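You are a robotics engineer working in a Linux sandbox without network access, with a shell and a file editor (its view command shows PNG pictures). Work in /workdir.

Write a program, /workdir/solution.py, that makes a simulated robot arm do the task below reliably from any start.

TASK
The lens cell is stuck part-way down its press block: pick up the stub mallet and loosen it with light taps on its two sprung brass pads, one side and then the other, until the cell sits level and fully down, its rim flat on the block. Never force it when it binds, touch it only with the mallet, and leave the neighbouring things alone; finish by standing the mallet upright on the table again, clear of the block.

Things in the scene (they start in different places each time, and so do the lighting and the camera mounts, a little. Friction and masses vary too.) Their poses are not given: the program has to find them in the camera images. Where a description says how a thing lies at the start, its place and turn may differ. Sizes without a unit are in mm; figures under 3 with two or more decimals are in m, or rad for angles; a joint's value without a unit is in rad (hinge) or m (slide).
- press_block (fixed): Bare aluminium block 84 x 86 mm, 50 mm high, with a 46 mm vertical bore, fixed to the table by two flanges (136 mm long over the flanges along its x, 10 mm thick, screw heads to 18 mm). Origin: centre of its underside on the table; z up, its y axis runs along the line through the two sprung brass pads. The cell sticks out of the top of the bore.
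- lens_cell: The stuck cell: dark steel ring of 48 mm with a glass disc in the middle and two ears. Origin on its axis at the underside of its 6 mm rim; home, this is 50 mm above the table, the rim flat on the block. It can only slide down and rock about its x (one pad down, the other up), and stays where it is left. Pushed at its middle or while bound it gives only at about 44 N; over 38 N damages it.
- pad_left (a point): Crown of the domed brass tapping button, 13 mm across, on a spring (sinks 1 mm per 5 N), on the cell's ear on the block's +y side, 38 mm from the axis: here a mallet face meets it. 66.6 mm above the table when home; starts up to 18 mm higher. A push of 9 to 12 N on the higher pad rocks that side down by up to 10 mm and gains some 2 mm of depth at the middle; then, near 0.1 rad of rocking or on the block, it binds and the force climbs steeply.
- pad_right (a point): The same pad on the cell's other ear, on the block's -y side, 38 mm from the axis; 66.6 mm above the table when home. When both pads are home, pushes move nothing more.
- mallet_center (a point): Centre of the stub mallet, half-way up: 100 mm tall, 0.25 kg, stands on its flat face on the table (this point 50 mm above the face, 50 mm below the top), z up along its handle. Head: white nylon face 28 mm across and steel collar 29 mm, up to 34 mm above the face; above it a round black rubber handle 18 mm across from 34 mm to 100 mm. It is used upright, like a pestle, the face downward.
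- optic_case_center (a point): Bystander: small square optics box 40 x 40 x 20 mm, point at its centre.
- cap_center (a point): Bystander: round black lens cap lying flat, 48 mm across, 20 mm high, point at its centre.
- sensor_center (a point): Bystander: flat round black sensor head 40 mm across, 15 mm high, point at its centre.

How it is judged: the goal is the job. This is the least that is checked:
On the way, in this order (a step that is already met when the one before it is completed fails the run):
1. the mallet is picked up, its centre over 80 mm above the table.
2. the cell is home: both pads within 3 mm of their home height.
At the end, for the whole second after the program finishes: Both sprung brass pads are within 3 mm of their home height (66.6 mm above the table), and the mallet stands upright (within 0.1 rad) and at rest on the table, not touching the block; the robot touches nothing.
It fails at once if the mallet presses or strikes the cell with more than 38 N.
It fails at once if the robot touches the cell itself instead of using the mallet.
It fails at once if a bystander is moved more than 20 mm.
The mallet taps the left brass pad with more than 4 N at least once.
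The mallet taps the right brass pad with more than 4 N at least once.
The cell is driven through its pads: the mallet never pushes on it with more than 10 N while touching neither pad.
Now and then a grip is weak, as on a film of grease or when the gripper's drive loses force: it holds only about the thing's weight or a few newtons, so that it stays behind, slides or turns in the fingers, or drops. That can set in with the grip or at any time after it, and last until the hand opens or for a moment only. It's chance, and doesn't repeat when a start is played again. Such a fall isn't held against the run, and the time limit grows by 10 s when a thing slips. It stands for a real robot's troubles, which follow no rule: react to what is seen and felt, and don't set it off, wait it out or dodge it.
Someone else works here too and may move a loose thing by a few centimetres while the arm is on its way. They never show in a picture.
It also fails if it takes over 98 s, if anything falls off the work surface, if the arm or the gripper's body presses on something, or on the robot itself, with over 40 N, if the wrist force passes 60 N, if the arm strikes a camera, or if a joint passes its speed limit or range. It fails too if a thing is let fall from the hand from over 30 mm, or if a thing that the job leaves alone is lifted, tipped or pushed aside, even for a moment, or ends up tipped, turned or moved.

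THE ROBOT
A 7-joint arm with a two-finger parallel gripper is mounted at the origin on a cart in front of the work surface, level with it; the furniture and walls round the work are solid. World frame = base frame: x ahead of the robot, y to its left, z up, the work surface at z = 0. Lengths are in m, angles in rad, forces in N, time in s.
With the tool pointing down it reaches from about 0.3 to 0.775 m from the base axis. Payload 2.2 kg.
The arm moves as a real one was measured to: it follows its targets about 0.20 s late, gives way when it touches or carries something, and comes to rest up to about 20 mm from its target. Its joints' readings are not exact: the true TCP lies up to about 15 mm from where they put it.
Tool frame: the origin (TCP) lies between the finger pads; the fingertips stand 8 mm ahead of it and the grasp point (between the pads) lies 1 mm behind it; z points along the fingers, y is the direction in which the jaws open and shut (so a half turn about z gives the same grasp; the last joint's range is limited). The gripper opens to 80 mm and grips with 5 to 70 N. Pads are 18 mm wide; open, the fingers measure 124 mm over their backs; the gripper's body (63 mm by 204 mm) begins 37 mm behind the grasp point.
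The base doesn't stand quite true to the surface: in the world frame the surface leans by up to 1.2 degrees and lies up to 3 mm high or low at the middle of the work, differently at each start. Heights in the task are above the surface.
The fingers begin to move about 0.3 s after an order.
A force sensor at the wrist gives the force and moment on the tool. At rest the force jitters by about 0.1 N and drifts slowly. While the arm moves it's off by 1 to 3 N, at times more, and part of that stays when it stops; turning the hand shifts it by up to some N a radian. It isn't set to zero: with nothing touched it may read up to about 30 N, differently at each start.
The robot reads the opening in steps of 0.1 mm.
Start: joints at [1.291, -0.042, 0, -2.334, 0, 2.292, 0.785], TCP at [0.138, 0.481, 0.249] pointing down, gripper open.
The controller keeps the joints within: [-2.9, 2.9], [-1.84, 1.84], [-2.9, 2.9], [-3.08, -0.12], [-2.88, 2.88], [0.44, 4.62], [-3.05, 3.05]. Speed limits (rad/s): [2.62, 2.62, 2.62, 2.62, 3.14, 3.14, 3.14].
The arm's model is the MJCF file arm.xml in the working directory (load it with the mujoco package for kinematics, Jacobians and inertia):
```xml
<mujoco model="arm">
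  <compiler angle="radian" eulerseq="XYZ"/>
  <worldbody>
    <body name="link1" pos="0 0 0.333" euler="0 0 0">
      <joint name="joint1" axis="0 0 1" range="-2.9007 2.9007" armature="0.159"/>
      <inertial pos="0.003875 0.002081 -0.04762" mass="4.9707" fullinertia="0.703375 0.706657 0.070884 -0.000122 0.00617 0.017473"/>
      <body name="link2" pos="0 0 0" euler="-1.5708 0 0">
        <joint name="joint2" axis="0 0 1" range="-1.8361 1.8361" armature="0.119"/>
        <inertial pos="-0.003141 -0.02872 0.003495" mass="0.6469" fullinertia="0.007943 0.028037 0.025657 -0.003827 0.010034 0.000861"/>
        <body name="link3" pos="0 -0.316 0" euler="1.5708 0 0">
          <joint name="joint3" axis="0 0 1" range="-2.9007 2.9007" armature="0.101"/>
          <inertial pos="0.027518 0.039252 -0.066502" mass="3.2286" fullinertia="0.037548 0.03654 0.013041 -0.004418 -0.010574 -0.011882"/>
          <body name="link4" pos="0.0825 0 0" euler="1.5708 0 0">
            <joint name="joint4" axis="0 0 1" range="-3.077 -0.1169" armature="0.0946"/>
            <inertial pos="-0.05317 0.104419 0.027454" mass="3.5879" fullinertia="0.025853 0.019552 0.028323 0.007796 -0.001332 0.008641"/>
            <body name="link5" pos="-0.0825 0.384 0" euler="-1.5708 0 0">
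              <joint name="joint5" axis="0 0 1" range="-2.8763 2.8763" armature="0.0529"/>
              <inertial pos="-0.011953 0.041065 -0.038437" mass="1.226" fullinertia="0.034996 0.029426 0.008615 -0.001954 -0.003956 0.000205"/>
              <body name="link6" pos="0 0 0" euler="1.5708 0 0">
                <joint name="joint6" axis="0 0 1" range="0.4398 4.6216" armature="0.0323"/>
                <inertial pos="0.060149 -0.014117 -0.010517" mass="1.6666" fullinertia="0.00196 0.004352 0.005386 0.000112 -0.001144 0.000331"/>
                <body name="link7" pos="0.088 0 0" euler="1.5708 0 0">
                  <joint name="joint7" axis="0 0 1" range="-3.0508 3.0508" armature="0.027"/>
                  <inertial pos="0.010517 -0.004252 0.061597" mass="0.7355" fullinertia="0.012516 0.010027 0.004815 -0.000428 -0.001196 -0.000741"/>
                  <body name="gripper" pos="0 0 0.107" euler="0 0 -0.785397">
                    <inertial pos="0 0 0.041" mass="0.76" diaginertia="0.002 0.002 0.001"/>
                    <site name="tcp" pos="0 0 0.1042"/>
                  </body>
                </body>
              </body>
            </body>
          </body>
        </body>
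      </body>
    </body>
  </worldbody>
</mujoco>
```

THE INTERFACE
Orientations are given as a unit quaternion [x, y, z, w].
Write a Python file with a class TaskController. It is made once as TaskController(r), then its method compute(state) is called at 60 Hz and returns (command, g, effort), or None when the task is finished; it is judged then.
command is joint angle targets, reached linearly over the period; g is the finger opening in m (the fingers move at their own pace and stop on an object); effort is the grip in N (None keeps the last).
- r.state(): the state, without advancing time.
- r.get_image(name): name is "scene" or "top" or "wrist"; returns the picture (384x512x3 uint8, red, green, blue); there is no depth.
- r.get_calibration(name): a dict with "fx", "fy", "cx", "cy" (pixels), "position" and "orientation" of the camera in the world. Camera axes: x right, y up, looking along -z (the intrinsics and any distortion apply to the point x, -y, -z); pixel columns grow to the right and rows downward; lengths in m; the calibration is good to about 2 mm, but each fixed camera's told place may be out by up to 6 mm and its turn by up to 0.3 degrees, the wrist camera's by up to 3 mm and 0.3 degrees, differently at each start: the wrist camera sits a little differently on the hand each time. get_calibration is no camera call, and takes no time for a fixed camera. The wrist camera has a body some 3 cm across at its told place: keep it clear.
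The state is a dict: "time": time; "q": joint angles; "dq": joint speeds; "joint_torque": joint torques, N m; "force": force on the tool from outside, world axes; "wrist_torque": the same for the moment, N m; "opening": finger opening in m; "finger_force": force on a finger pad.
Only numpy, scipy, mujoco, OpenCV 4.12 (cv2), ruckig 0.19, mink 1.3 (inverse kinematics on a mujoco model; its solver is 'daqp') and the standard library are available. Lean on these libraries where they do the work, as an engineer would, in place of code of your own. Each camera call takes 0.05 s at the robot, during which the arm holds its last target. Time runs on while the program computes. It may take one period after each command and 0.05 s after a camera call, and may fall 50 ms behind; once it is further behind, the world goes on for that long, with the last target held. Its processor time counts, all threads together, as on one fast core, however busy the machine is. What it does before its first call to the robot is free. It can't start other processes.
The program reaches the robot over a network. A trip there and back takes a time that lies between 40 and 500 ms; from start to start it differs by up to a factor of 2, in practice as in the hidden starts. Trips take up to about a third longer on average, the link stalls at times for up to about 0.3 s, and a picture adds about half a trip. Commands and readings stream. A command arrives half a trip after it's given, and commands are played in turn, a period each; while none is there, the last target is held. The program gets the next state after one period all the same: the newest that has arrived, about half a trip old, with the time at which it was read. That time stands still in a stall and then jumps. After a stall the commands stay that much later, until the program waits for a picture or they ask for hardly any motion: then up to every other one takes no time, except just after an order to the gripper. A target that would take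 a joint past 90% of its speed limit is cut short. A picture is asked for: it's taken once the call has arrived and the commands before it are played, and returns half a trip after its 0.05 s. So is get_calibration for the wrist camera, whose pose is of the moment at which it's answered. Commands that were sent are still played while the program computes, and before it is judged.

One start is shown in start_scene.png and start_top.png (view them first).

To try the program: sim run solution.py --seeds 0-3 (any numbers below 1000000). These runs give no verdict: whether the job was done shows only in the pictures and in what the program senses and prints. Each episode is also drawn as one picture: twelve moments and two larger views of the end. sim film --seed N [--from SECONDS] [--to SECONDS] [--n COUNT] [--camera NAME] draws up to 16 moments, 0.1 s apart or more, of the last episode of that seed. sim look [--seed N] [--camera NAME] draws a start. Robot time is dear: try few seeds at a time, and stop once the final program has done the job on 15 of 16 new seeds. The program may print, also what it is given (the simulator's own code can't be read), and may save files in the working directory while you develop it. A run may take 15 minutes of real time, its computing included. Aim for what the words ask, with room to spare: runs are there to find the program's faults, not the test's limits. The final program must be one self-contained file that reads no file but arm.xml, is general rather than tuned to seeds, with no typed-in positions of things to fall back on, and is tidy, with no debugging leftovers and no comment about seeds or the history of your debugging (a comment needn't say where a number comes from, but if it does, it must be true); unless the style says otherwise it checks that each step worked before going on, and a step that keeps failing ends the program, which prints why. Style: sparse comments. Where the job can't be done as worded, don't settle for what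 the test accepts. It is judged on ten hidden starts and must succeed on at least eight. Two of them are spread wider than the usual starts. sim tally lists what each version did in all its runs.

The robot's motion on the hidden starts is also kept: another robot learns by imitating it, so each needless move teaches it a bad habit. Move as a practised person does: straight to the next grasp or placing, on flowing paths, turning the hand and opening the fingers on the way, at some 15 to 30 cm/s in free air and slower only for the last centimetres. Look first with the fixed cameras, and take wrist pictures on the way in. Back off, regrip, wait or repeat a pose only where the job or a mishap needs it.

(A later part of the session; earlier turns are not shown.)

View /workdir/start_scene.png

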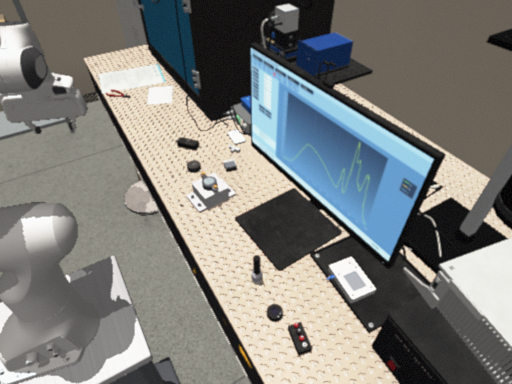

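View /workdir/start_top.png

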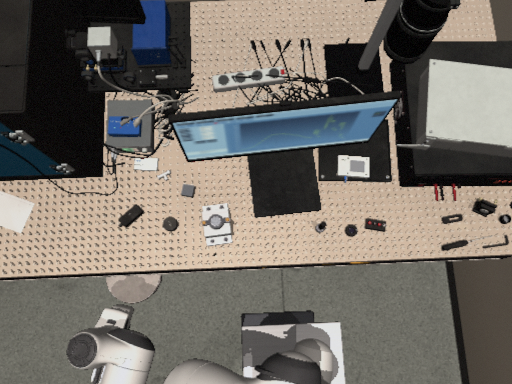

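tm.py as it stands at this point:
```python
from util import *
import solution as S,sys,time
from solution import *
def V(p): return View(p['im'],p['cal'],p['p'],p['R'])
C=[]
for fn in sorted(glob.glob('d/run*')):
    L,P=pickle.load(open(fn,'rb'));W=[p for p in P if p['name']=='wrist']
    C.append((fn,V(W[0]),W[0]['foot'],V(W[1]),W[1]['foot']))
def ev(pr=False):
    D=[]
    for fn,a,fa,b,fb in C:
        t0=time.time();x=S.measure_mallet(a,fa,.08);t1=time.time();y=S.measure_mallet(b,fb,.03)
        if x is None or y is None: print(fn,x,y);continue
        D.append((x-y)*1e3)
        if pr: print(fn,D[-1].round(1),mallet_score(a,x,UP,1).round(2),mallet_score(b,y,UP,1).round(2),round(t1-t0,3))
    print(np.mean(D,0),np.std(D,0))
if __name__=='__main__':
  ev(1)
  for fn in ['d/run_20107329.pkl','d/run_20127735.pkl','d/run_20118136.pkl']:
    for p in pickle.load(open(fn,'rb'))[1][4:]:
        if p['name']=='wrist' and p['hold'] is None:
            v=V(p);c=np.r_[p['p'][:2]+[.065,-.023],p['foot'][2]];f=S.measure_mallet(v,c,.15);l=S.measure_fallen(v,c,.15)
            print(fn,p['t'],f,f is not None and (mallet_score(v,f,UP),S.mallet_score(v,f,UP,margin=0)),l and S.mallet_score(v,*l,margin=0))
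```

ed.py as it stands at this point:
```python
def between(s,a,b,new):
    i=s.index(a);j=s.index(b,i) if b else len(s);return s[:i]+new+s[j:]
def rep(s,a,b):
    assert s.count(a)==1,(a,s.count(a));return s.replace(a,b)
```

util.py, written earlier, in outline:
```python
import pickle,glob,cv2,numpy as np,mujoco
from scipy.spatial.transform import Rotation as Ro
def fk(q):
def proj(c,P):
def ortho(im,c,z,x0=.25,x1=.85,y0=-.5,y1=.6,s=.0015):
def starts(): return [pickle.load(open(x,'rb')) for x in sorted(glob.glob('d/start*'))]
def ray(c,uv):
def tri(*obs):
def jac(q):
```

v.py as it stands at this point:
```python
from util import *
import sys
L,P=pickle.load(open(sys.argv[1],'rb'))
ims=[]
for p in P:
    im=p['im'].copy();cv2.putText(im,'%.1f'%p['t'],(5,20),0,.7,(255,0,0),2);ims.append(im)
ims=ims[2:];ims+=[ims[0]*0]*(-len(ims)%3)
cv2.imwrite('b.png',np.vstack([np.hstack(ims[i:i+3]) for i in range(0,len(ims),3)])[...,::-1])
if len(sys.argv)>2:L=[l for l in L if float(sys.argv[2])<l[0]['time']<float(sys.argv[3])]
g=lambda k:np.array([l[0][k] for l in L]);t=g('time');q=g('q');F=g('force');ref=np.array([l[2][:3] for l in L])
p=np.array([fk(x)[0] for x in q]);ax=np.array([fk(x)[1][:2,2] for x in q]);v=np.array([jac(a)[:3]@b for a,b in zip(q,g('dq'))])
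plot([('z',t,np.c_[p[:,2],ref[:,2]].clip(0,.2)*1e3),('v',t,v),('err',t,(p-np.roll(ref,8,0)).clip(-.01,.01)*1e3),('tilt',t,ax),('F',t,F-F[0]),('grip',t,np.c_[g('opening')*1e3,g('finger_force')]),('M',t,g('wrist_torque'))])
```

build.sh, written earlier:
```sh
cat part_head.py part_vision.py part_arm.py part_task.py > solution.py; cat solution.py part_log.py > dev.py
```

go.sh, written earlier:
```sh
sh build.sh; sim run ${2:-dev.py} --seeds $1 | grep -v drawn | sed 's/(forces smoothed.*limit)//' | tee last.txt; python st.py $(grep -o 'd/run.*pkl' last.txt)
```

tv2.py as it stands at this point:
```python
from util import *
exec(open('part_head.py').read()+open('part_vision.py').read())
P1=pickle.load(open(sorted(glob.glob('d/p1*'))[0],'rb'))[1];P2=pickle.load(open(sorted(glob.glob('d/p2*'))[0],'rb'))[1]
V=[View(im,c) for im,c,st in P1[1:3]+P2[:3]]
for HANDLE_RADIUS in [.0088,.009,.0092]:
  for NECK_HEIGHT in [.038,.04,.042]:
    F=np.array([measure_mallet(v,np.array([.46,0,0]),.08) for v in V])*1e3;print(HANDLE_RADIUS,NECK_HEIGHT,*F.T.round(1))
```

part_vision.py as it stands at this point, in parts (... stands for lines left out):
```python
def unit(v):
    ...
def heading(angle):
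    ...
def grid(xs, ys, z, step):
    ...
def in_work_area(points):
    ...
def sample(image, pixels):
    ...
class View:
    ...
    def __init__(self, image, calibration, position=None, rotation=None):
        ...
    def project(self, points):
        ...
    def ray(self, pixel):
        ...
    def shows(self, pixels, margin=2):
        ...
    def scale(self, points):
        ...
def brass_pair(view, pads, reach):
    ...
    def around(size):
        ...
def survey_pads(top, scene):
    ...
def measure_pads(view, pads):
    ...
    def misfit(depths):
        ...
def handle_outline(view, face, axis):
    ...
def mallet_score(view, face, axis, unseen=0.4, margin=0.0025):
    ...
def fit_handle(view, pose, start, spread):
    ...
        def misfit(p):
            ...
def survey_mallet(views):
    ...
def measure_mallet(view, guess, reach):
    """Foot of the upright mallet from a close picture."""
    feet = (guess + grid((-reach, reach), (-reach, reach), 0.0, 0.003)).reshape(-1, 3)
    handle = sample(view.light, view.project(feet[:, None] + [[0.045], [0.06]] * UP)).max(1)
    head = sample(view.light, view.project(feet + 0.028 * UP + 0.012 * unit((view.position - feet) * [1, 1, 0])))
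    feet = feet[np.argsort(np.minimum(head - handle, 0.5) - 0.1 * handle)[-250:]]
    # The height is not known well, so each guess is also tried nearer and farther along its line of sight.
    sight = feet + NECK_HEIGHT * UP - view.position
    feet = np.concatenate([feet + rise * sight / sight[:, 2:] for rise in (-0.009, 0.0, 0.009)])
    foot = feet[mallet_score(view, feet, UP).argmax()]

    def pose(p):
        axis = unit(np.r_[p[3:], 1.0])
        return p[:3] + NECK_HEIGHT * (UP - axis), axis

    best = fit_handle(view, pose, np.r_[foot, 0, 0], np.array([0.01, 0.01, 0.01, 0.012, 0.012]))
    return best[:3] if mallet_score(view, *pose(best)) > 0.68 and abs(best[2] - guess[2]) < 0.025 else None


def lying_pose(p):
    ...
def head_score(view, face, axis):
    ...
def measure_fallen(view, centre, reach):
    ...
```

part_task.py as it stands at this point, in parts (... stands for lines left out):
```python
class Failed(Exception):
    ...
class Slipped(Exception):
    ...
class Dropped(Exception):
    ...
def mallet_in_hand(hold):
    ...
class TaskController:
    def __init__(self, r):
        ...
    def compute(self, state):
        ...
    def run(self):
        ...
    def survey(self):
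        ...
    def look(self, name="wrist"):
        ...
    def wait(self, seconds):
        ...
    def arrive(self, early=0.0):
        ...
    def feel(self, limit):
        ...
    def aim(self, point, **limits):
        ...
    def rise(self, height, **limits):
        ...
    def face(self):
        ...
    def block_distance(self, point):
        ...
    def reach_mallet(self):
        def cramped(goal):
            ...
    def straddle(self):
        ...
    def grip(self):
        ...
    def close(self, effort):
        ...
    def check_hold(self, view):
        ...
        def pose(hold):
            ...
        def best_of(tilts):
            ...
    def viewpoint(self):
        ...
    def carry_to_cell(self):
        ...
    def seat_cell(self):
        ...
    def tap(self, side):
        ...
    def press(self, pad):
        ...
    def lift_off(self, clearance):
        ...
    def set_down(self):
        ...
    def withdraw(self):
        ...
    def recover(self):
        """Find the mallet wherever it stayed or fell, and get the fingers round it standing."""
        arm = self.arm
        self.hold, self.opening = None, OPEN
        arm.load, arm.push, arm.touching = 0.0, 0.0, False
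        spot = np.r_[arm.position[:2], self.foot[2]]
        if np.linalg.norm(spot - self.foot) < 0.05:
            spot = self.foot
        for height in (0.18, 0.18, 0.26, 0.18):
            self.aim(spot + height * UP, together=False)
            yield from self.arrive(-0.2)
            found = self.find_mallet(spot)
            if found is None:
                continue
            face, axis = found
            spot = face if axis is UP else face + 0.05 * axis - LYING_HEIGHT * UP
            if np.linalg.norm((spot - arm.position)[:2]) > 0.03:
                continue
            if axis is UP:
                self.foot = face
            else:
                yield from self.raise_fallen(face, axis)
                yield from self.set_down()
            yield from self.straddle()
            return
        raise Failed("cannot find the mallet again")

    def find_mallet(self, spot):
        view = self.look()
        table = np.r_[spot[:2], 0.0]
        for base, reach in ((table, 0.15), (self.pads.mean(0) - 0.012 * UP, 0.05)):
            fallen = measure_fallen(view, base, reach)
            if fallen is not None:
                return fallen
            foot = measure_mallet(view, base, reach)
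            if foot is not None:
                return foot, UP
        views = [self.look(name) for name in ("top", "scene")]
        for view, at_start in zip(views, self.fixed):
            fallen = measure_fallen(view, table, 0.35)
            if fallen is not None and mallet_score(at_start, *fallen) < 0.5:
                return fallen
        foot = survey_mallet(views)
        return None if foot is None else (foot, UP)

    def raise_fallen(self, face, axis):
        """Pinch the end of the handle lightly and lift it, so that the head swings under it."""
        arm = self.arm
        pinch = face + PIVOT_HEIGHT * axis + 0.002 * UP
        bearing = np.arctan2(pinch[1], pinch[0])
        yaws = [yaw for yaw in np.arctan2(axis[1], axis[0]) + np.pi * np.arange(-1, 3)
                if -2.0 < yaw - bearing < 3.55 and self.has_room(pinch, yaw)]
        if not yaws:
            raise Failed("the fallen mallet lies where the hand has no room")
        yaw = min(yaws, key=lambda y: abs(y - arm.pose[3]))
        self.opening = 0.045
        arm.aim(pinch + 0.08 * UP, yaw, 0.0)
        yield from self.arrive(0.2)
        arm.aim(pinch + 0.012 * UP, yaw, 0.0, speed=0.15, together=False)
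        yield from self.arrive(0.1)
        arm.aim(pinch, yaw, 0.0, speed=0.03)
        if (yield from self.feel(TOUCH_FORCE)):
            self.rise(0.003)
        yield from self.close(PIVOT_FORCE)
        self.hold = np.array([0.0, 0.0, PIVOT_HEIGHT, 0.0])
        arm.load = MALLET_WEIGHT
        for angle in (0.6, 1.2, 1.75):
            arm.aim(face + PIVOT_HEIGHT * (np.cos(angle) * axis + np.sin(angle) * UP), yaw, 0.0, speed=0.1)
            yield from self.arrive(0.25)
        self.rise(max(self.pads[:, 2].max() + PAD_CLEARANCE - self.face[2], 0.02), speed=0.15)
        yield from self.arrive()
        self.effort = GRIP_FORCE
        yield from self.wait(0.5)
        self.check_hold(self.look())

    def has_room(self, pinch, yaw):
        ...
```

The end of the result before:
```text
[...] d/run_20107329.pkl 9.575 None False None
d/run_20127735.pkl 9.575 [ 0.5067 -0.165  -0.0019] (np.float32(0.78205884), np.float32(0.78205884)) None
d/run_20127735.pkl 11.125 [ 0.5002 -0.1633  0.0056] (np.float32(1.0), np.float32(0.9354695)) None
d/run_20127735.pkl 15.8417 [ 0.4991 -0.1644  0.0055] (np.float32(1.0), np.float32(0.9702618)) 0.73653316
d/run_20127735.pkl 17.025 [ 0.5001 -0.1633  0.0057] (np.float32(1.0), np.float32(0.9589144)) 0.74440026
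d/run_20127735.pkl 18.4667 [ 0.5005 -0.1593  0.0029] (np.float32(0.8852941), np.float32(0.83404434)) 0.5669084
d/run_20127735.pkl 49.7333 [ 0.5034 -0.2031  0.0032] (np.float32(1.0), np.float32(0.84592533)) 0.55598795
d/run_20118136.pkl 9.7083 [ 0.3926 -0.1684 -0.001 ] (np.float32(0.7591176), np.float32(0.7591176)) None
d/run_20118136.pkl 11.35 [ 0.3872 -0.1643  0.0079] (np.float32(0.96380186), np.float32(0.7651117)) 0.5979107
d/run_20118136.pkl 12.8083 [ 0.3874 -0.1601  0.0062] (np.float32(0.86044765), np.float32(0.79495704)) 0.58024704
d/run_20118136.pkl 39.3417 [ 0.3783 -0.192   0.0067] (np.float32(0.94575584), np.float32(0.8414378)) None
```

```bash
cd /workdir; cat > dbg.py <<'E'
from tm import *
p=[p for p in pickle.load(open('d/run_20107329.pkl','rb'))[1] if p['name']=='wrist'][-1]
v=V(p);c=np.r_[p['p'][:2]+[.065,-.023],p['foot'][2]];print(c)
fh=S.fit_handle;b=cv2.resize(((p['im']/255)**.5*255).astype('u1'),None,fx=3,fy=3)
def spy(view,pose,st,sp):
    r=fh(view,pose,st,sp);print(st,r,mallet_score(view,*pose(st)),mallet_score(view,*pose(r)))
    for x,col in((st,(255,0,0)),(r,(0,255,0))):
        for u in handle_outline(v,*pose(x))[0]:cv2.circle(b,tuple((u*3+1.5).astype(int)),2,col,-1)
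    return r
S.fit_handle=spy
print(S.measure_mallet(v,c,.15),S.measure_mallet(v,c,.08),S.measure_mallet(v,np.array([.469,.08,.006]),.01))
cv2.imwrite('a.png',b[...,::-1])
E
python dbg.py
```

View /workdir/a.png

```text
[0.4684 0.116  0.006 ]
[0.5462 0.1975 0.015  0.     0.    ] [ 0.5363  0.1939  0.0286 -0.0014  0.0022] 0.48984873 0.4940964
[ 0.469   0.0755 -0.003   0.      0.    ] [ 0.4659  0.0789  0.0071 -0.002   0.0273] 0.9114075 0.87498355
[0.465 0.079 0.006 0.    0.   ] [ 0.4657  0.0792  0.0081 -0.0049  0.0312] 0.9258255 0.8746828
None [0.4659 0.0789 0.0071] [0.4657 0.0792 0.0081]
```

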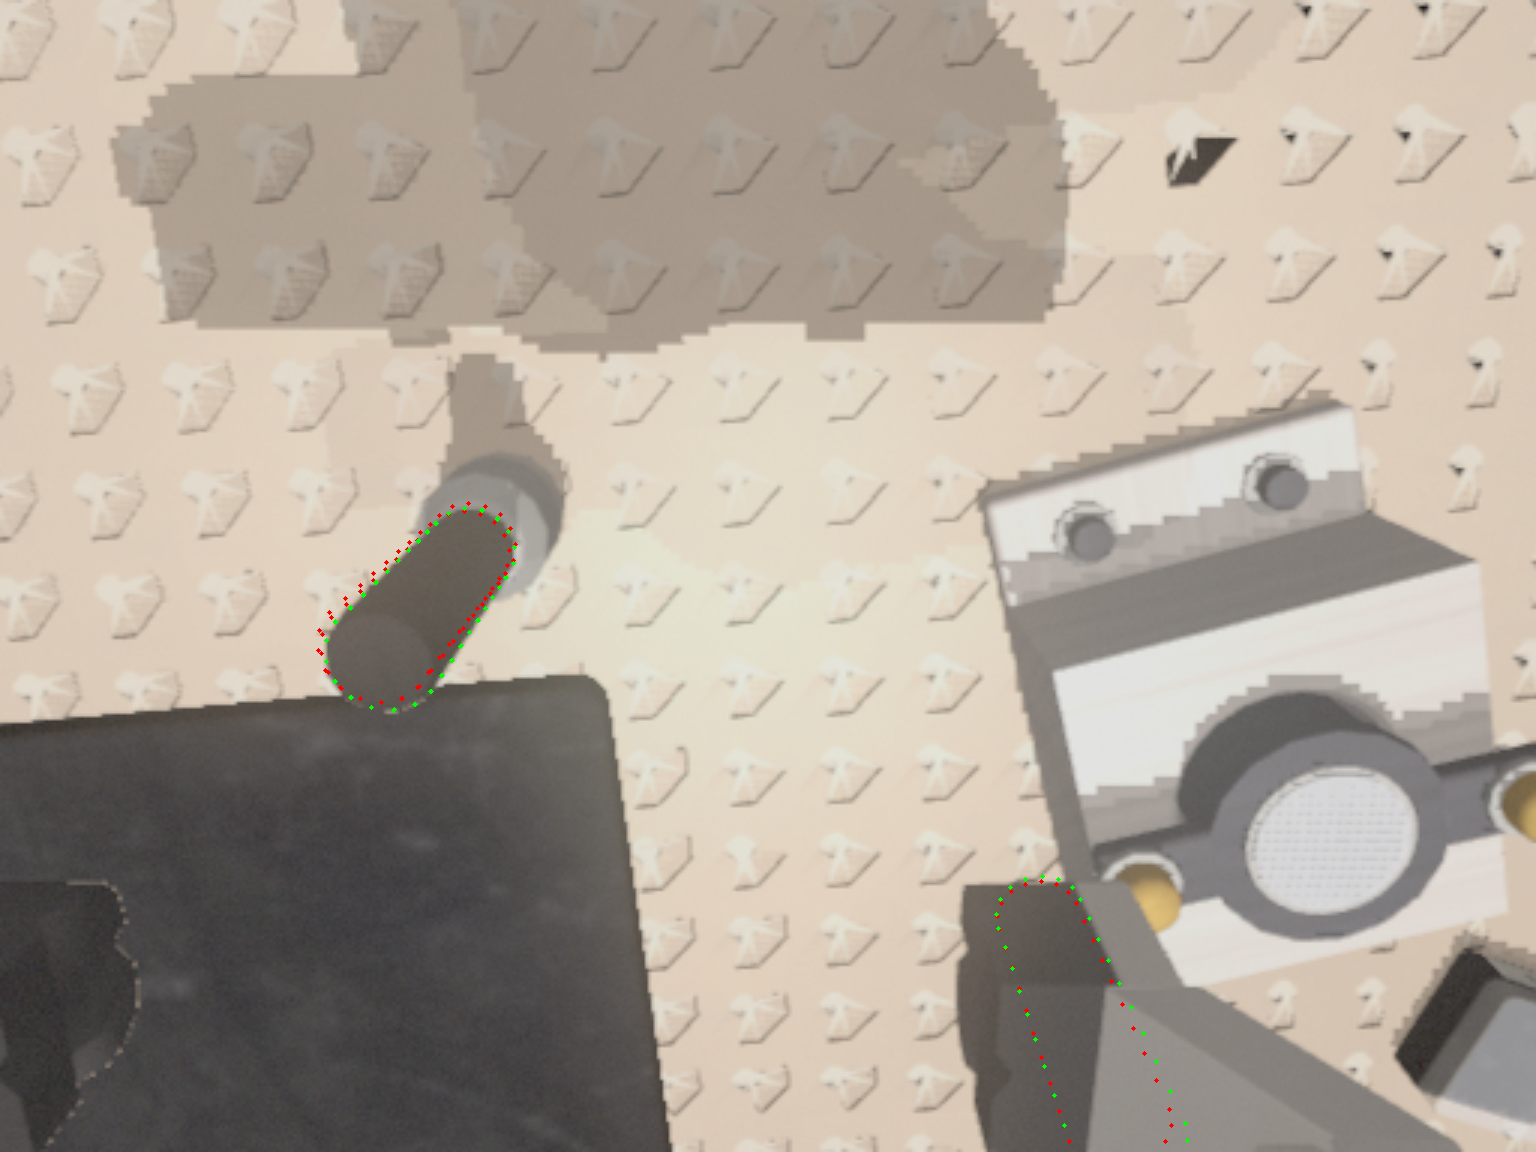

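```bash
cd /workdir; python - <<'E'
from ed import *
s=open('part_vision.py').read()
s=between(s,"    head = sample(view.light, view.project(feet + 0.028","    # The height is not",'''    front = 0.013 * unit((view.position - feet) * [1, 1, 0])
    collar = feet + (NECK_HEIGHT * UP + [front, np.cross(front, UP), np.cross(UP, front)])
    feet = feet[np.argsort(sample(view.light, view.project(collar)).min(0) - handle)[-200:]]
''')
s=rep(s,"> 0.68 and","> 0.62 and")
open('part_vision.py','w').write(s)
s=open('part_task.py').read()
s=between(s,"    def find_mallet","    def raise_fallen",'''    def find_mallet(self, spot):
        """Face and axis of the mallet, standing or lying, on the table or on the cell."""
        view = self.look()
        table = np.r_[spot[:2], (self.foot if self.stand is None else self.stand)[2]]
        poses = []
        for base, reach in ((table, 0.16), (self.pads.mean(0) - 0.012 * UP, 0.05)):
            foot = measure_mallet(view, base, reach)
            poses += [None if foot is None else (foot, UP), measure_fallen(view, base, reach)]
        poses = [pose for pose in poses if pose is not None]
        if poses:
            return max(poses, key=lambda pose: mallet_score(view, *pose, margin=0))
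        views = [self.look(name) for name in ("top", "scene")]
        foot = survey_mallet(views[1:])
        if foot is not None:
            return foot, UP
        for view, at_start in zip(views, self.fixed):
            fallen = measure_fallen(view, table, 0.35)
            if fallen is not None and mallet_score(at_start, *fallen) < 0.5:
                return fallen
        return None

''')
s=rep(s,"for height in (0.18, 0.18, 0.26, 0.18):\n            self.aim(spot + height * UP, together=False)","height = 0.17\n        for _ in range(5):\n            self.aim(spot + height * UP, together=False)")
s=rep(s,'''            if found is None:
                continue
            face, axis = found
''','''            if found is None:
                spot, height = (spot + self.foot) / 2, 0.26
                continue
            (face, axis), height = found, 0.17
''')
s=rep(s,"if np.linalg.norm((spot - arm.position)[:2]) > 0.03:","if np.linalg.norm(spot + height * UP - arm.position) > 0.05:")
s=rep(s,'''        spot = np.r_[arm.position[:2], self.foot[2]]
''','''        spot = np.r_[arm.path[0][:2], self.foot[2]]
''')
open('part_task.py','w').write(s)
E
cat > part_drop.py <<'E'
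_B2=TaskController
class TaskController(_B2):
    _t=None
    def carry_to_cell(s):
        if MODE==0 and s._t is None:
            s._t=-9;a=s.arm;print('TOPPLE')
            sg=1 if int(s.fixed[0].position[0]*1e5)%2 else -1
            a.aim(a.pose[:3]+[0,0,.0],a.pose[3]-.7,.75*sg);yield from s.arrive(-.3);s.opening=.04;yield from s.wait(1);raise Dropped
        yield from super().carry_to_cell()
    def compute(s,st):
        o=super().compute(st)
        if o is None: return o
        if s._t is None and s.hold is not None:
            if (MODE==1 and s.taps==1) or (MODE==2 and s.block_distance(s.face)<.22 and s.face[2]>.05): s._t=st['time'];print('DROP',s._t)
        if s._t is not None and st['time']<s._t+.45: return o[0],.02,o[2]
        return o
E
sh build.sh; python tm.py | tail -13; sed -i '$d' build.sh; echo 'for i in 0 1 2; do (cat dev.py part_drop.py; echo MODE=$i) > drop$i.py; done' >> build.sh;  sh go.sh 10-11 drop0.py | grep -v ' tap '; sh go.sh 14-16 drop1.py | grep -v ' tap '
```

```text
[ 0.5107 -1.9658  0.5526] [0.7019 0.6013 1.3918]
d/run_20107329.pkl 7.6 [0.4687 0.0807 0.0114] (np.float32(0.86235297), np.float32(0.8199196)) None
d/run_20107329.pkl 9.575 [0.4659 0.079  0.0072] (np.float32(0.88043463), np.float32(0.82175624)) None
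d/run_20127735.pkl 9.575 [ 0.5067 -0.165  -0.0019] (np.float32(0.78205884), np.float32(0.78205884)) None
d/run_20127735.pkl 11.125 [ 0.5002 -0.1633  0.0056] (np.float32(1.0), np.float32(0.9354695)) None
d/run_20127735.pkl 15.8417 [ 0.4991 -0.1644  0.0055] (np.float32(1.0), np.float32(0.9702618)) 0.73653316
d/run_20127735.pkl 17.025 [ 0.5001 -0.1633  0.0057] (np.float32(1.0), np.float32(0.9589144)) 0.74440026
d/run_20127735.pkl 18.4667 [ 0.5005 -0.1593  0.0029] (np.float32(0.8852941), np.float32(0.83404434)) 0.5669084
d/run_20127735.pkl 49.7333 [ 0.5034 -0.2031  0.0032] (np.float32(1.0), np.float32(0.84592533)) 0.55598795
d/run_20118136.pkl 9.7083 [ 0.3925 -0.1678 -0.    ] (np.float32(0.7591176), np.float32(0.7591176)) None
d/run_20118136.pkl 11.35 [ 0.3872 -0.1643  0.0079] (np.float32(0.96380186), np.float32(0.7651117)) 0.5979107
d/run_20118136.pkl 12.8083 [ 0.3874 -0.1601  0.0062] (np.float32(0.86044765), np.float32(0.79495704)) 0.58024704
d/run_20118136.pkl 39.3417 [ 0.3783 -0.192   0.0067] (np.float32(0.94575584), np.float32(0.8414378)) None
seed 10: ran (58.01 s, 0.53 s of it while the program computed)
  peaks : {'wrist_N': 17.09, 'joint_speed': 0.79}
  printed:
    0.5 survey [511.6, 207.0, 83.7, 466.9, 146.0, 81.6] [498.0, -193.5, 0.0]
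    4.1 straddle [502.1, -204.1, 4.1]
    6.2 grip [502.6, -202.8, 2.6] [-0.2, 0.0, 76.0, 0.0]
    TOPPLE
    The mallet is not in the fingers; looking for it.
    10.7 find [502.6, -202.8, 2.6] [483.9, -185.4, 10.9] [740.7, -671.8, 0.0]
    17.2 hold False [0.0, -4.9, 100.8, 0.0] [0.0, -2.1, 93.9, 480.0]
    19.9 straddle [486.0, -194.6, 2.6]
    21.1 straddle [467.7, -204.8, 4.5]
    21.9 straddle [471.7, -201.2, 1.8]
    23.2 grip [471.1, -202.3, 2.0] [0.6, 0.0, 75.9, 0.0]
    25.5 hold True [0.6, -1.5, 75.9, -0.0]
    25.5 pads [516.6, 191.3, 81.8, 472.7, 129.3, 79.8]
    The cell is home after 10 taps and the mallet stands on the table.
    d/run_20435646.pkl
seed 11: ran (52.85 s, 0.62 s of it while the program computed)
  peaks : {'wrist_N': 16.47, 'joint_speed': 0.78}
  printed:
    0.6 survey [523.4, 248.8, 65.4, 471.3, 193.3, 69.4] [417.0, 28.5, 0.0]
    3.3 straddle [435.6, 34.3, -2.2]
    5.6 grip [434.1, 36.2, -1.1] [2.0, 0.0, 73.1, 0.0]
    TOPPLE
    The mallet is not in the fingers; looking for it.
    10.1 find [434.1, 36.2, -1.1] [468.7, 5.3, 14.7] [-732.4, 680.9, 0.0]
    16.6 hold True [-0.0, 2.1, 80.0, -0.0]
    19.2 straddle [433.8, 35.7, -1.1]
    19.8 straddle [450.2, 36.0, -4.1]
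    20.6 straddle [444.1, 36.3, 0.2]
    22.0 grip [445.8, 36.1, -1.8] [-1.6, 0.0, 76.6, 0.0]
    23.7 hold True [-1.6, 0.7, 76.6, -0.0]
    23.7 pads [538.1, 245.6, 75.5, 487.2, 189.3, 79.5]
    The cell is home after 9 taps and the mallet stands on the table.
    d/run_20434791.pkl
2 run
d/run_20435646.pkl 17(-4,6) 15(0,9) 16(-9,11) 16(0,13) 18(-9,9) 17(-2,9) 19(-5,14) 18(-3,7) 19(-5,15) 18(-3,8)
    grip z [78.5 78.5 13.  86.9 78.  77.8] weak drive ticks 35
d/run_20434791.pkl 16(-12,0) 16(-4,6) 16(-8,-5) 17(-9,5) 17(-10,0) 17(-7,1) 19(-10,-2) 18(-9,5) 19(-9,-1)
    grip z [72.  70.1 16.5 82.2 74.9 74.7] weak drive ticks 29
seed 14: ran (42.17 s, 2.52 s of it while the program computed)
  peaks : {'wrist_N': 13.55, 'joint_speed': 0.48}
  printed:
    0.6 survey [437.0, 237.4, 72.4, 505.1, 202.7, 70.0] [442.5, -162.0, 0.0]
    3.9 straddle [448.0, -172.3, 8.1]
    6.1 grip [447.8, -170.4, 6.7] [0.4, 0.0, 75.7, 0.0]
    8.6 hold True [0.4, 1.8, 75.7, -0.0]
    8.6 pads [446.5, 225.4, 82.9, 514.6, 191.8, 80.6]
    DROP 11.2333
    The mallet is not in the fingers; looking for it.
    13.2 find [483.8, 205.8, 6.7] [522.1, 243.1, 76.9] [0.0, 0.0, 1000.0]
    14.8 find [522.1, 243.1, 76.9] [372.0, -282.0, 0.0] [0.0, 0.0, 1000.0]
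    18.3 find [372.0, -282.0, 0.0] [416.5, -419.1, 10.7] [0.0, 0.0, 1000.0]
    20.1 find [416.5, -419.1, 10.7] [370.8, -519.5, 3.1] [0.0, 0.0, 1000.0]
    21.7 find [370.8, -519.5, 3.1] [363.1, -527.2, 6.0] [0.0, 0.0, 1000.0]
    21.7 straddle [363.1, -527.2, 6.0]
    23.3 straddle [359.0, -520.0, 12.2]
    25.0 grip [358.8, -519.5, 11.2] [0.8, 0.0, 75.2, 0.0]
    The mallet is not in the fingers; looking for it.
    26.3 find [358.8, -519.5, 11.2] [360.2, -525.7, 12.9] [0.0, 0.0, 1000.0]
    26.3 straddle [360.2, -525.7, 12.9]
    27.8 straddle [361.2, -522.7, 4.9]
    29.5 grip [360.0, -520.7, 8.0] [1.5, 0.0, 71.5, 0.0]
    The mallet is not in the fingers; looking for it.
    30.9 find [360.0, -520.7, 8.0] [361.0, -526.6, 10.3] [0.0, 0.0, 1000.0]
    30.9 straddle [361.0, -526.6, 10.3]
    32.4 straddle [362.1, -523.5, 1.4]
    33.0 straddle [360.0, -520.4, 8.2]
    34.7 grip [358.8, -518.8, 11.3] [2.2, 0.0, 71.6, 0.0]
    The mallet is not in the fingers; looking for it.
    36.1 find [358.8, -518.8, 11.3] [360.0, -525.3, 14.5] [0.0, 0.0, 1000.0]
    36.1 straddle [360.0, -525.3, 14.5]
    The mallet is not in the fingers; looking for it.
    39.0 find [360.0, -525.3, 14.5] [358.7, -525.1, 20.8] [0.0, 0.0, 1000.0]
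    39.0 straddle [358.7, -525.1, 20.8]
    The mallet is not in the fingers; looking for it.
    Stopped: the mallet keeps slipping from the grip
    d/run_20515371.pkl
seed 15: ran (55.2 s, 0.91 s of it while the program computed)
  peaks : {'wrist_N': 16.01, 'joint_speed': 0.48}
  printed:
    0.5 survey [466.6, 267.8, 70.0, 409.0, 218.3, 66.5] [475.5, -174.0, 0.0]
    3.9 straddle [481.0, -181.2, -0.0]
    6.0 grip [481.0, -179.2, -1.4] [0.3, 0.0, 75.6, 0.0]
    8.5 hold True [0.3, -1.3, 75.6, -0.0]
    8.5 pads [471.5, 257.1, 83.6, 414.6, 206.8, 80.0]
    11.7 hold True [0.3, -1.2, 75.6, -0.0]
    DROP 11.525
    The mallet is not in the fingers; looking for it.
    13.5 find [459.9, 247.8, -1.4] [474.6, 290.1, 8.3] [863.8, 503.9, 0.0]
    15.0 find [517.8, 315.3, -4.7] [464.4, 328.8, 24.3] [827.3, 561.7, 0.0]
    21.4 hold True [-0.0, -1.0, 85.4, -0.0]
    25.2 straddle [481.9, -180.7, -1.4]
    25.9 straddle [467.0, -177.8, 6.4]
    26.6 straddle [475.3, -181.3, -2.2]
    28.0 grip [474.1, -180.6, -1.6] [0.4, 0.0, 74.3, 0.0]
    30.6 hold True [0.4, -1.8, 80.3, -0.0]
    30.6 pads [471.6, 256.6, 78.3, 414.7, 206.8, 86.3]
    The cell is home after 8 taps and the mallet stands on the table.
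    d/run_20549795.pkl
seed 16: ran (52.06 s, 1.81 s of it while the program computed)
  peaks : {'wrist_N': 14.21, 'joint_speed': 0.5}; upsets: ['mallet was moved 20 mm at 2.6 s']
  printed:
    0.6 survey [496.5, 235.2, 81.1, 490.5, 160.0, 85.7] [414.0, -88.5, 0.0]
    3.6 straddle [441.5, -94.5, 11.4]
    6.1 grip [441.0, -93.5, 11.2] [0.5, 0.0, 74.5, 0.0]
    8.2 hold True [0.5, 1.1, 74.5, -0.0]
    8.2 pads [506.0, 234.5, 82.4, 500.8, 158.9, 87.0]
    DROP 10.5917
    The mallet is not in the fingers; looking for it.
    12.7 find [504.0, 198.5, 11.2] [508.7, 273.9, 23.9] [560.1, 828.4, 0.0]
    14.3 find [536.7, 315.4, 10.9] [506.8, 271.0, 30.8] [559.8, 828.6, 0.0]
    The mallet is not in the fingers; looking for it.
    22.0 find [551.6, 337.3, 11.2] [513.2, 267.3, 29.9] [543.3, 839.6, 0.0]
    The mallet is not in the fingers; looking for it.
    29.8 find [556.7, 334.5, 11.2] [517.1, 265.9, 38.6] [538.2, 842.8, 0.0]
    The mallet is not in the fingers; looking for it.
    37.6 find [560.2, 333.3, 11.2] [518.0, 264.5, 32.1] [549.2, 835.7, 0.0]
    The mallet is not in the fingers; looking for it.
    45.5 find [561.9, 331.3, 11.2] [523.4, 261.4, 40.8] [476.5, 879.2, 0.0]
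    The mallet is not in the fingers; looking for it.
    Stopped: the mallet keeps slipping from the grip
    d/run_20533278.pkl
3 run
d/run_20515371.pkl 16(-11,10)
    grip z [ 82.3 174.8] weak drive ticks 59
d/run_20549795.pkl 15(-4,7) 15(-7,-3) 17(-3,7) 17(-11,-1) 17(-10,1) 18(-11,0) 18(-12,4) 18(-12,0)
    grip z [ 74.2 182.5  26.3  86.2  72.8  77.3] weak drive ticks 296
d/run_20533278.pkl 17(-7,-6)
    grip z [ 85.7 175.4  32.8  33.7  32.   33.7  34.   34.1] weak drive ticks 45
```

```bash
cd /workdir; cat > mont.py <<'E'
from util import *
import sys
ims=[]
for a in sys.argv[1:]:
    n,t0,t1=a.split(',')
    for p in pickle.load(open('d/run_%s.pkl'%n,'rb'))[1]:
        if float(t0)<=p['t']<=float(t1):
            im=((p['im']/255)**.7*255).astype('u1');cv2.putText(im,'%s %.1f'%(n,p['t']),(5,20),0,.7,(255,0,0),2);ims.append(im)
ims+=[ims[0]*0]*(-len(ims)%3)
cv2.imwrite('b.png',np.vstack([np.hstack(ims[i:i+3]) for i in range(0,len(ims),3)])[...,::-1])
E
python mont.py 20515371,13,21 20533278,14,23 20435646,17,18 20434791,16,17 20549795,14,22; python v.py d/run_20533278.pkl 13 23; cp a.png c.png;python mont.py 20515371,13,21 20533278,14,23 20435646,17,18 20434791,16,17 20549795,14,22;  sim film --seed 16 --from 16.5 --to 20.5 --n 6 --camera wrist
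```

View /workdir/b.png

View /workdir/pics/part_2_16.png

```text
picture: /workdir/pics/part_2_16.png
```

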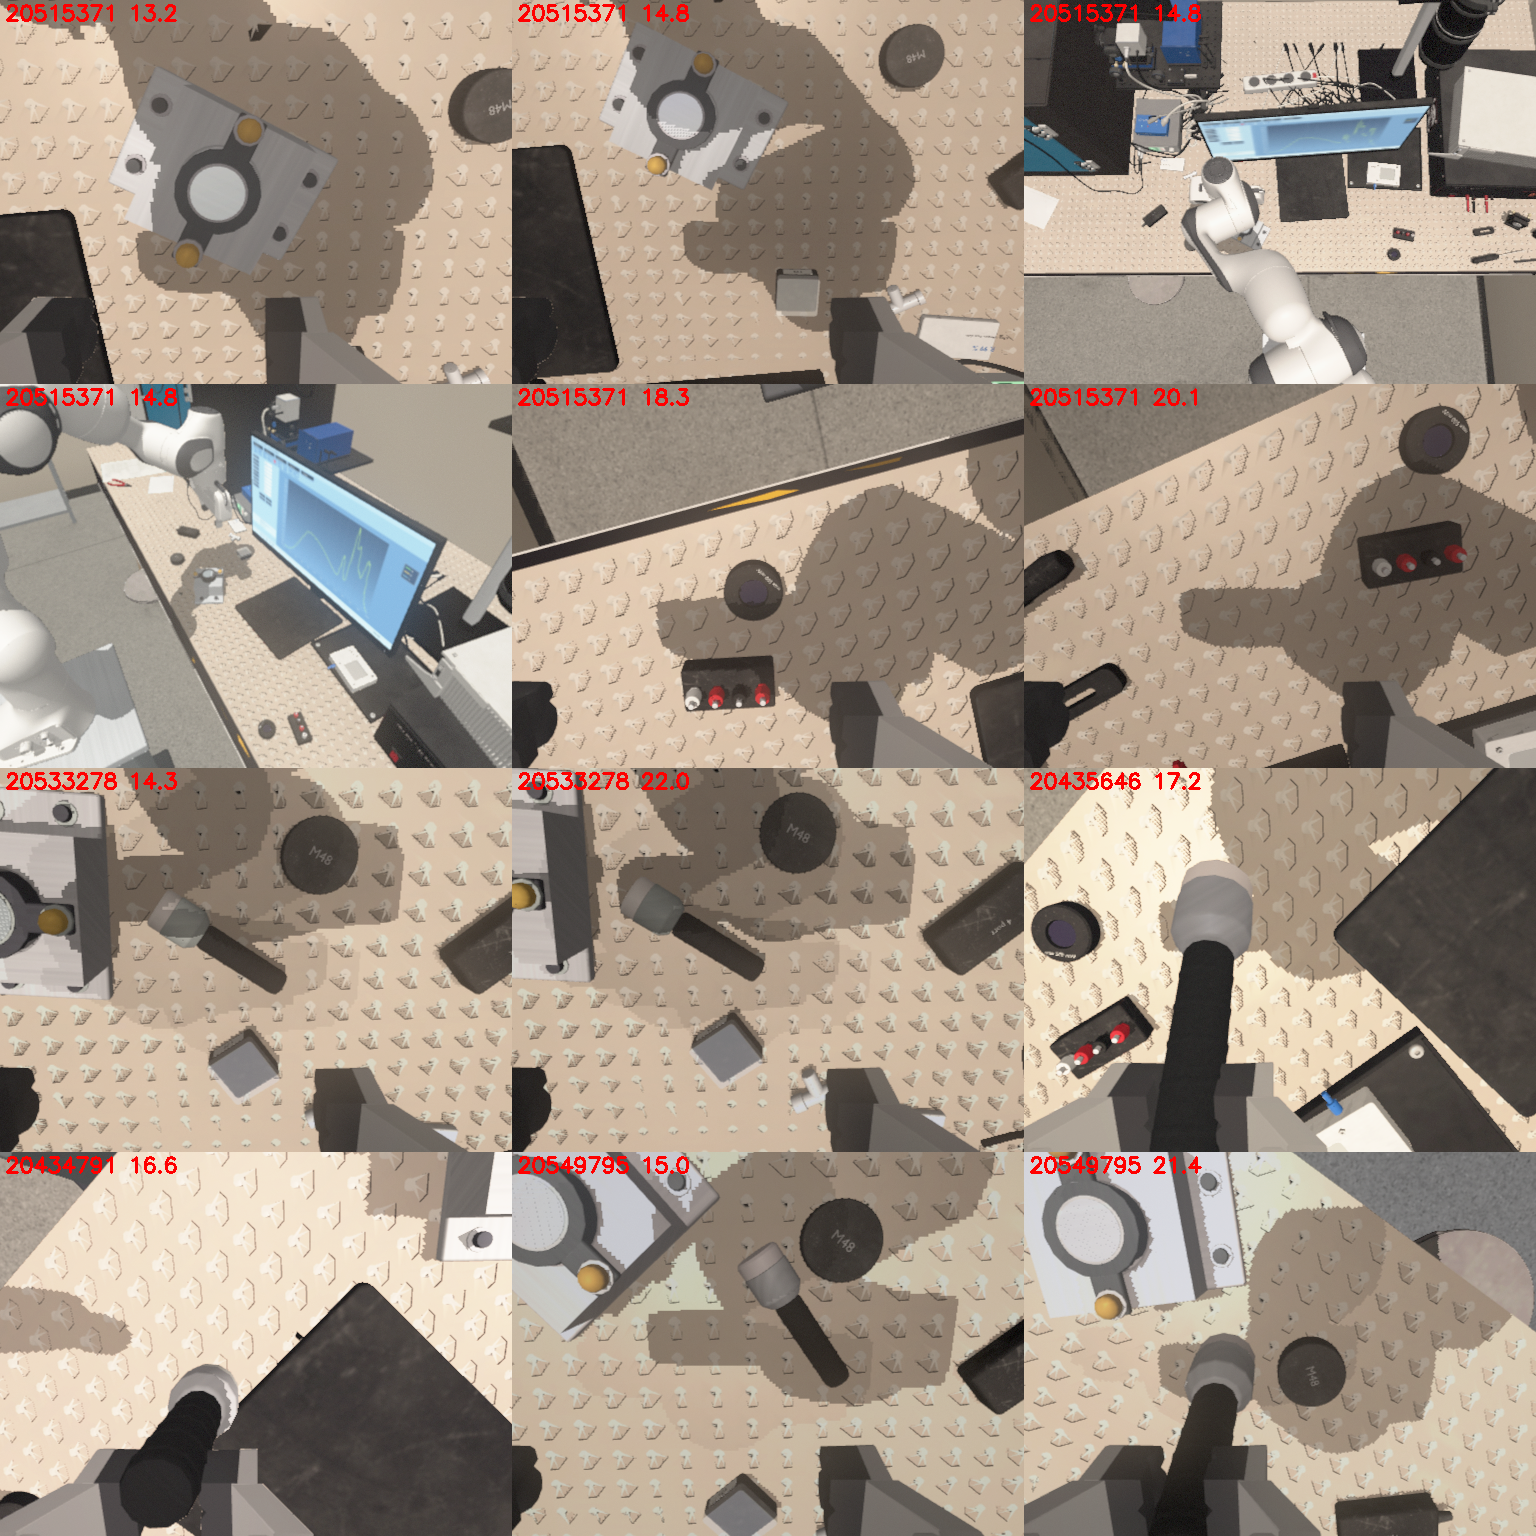

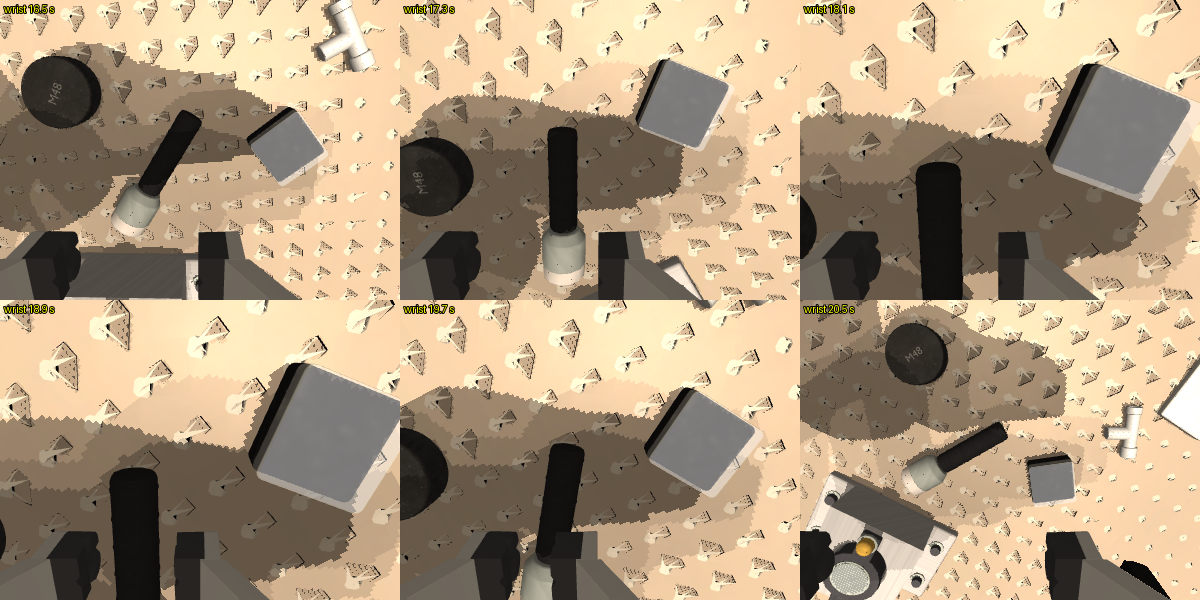

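```bash
cd /workdir; sim film --seed 14 --from 11.6 --to 13.8 --n 6 --camera scene; python - <<'E'
from util import *
L,P=pickle.load(open('d/run_20435646.pkl','rb'));L=L[:1900]
g=lambda k:np.array([l[0][k] for l in L]);t=g('time');q=g('q');ref=np.array([l[2] for l in L]);p=np.array([fk(x)[0] for x in q])
plot([('q',t,q),('q35',t,q[:,[0,2,4]]),('dq',t,g('dq')),('ref',t,ref[:,:3]),('ref',t,ref[:,3:]),('err',t,(p-np.roll(ref[:,:3],9,0)).clip(-.03,.03))])
E
```

View /workdir/pics/part_3_14.png

View /workdir/a.png

```text
picture: /workdir/pics/part_3_14.png
```

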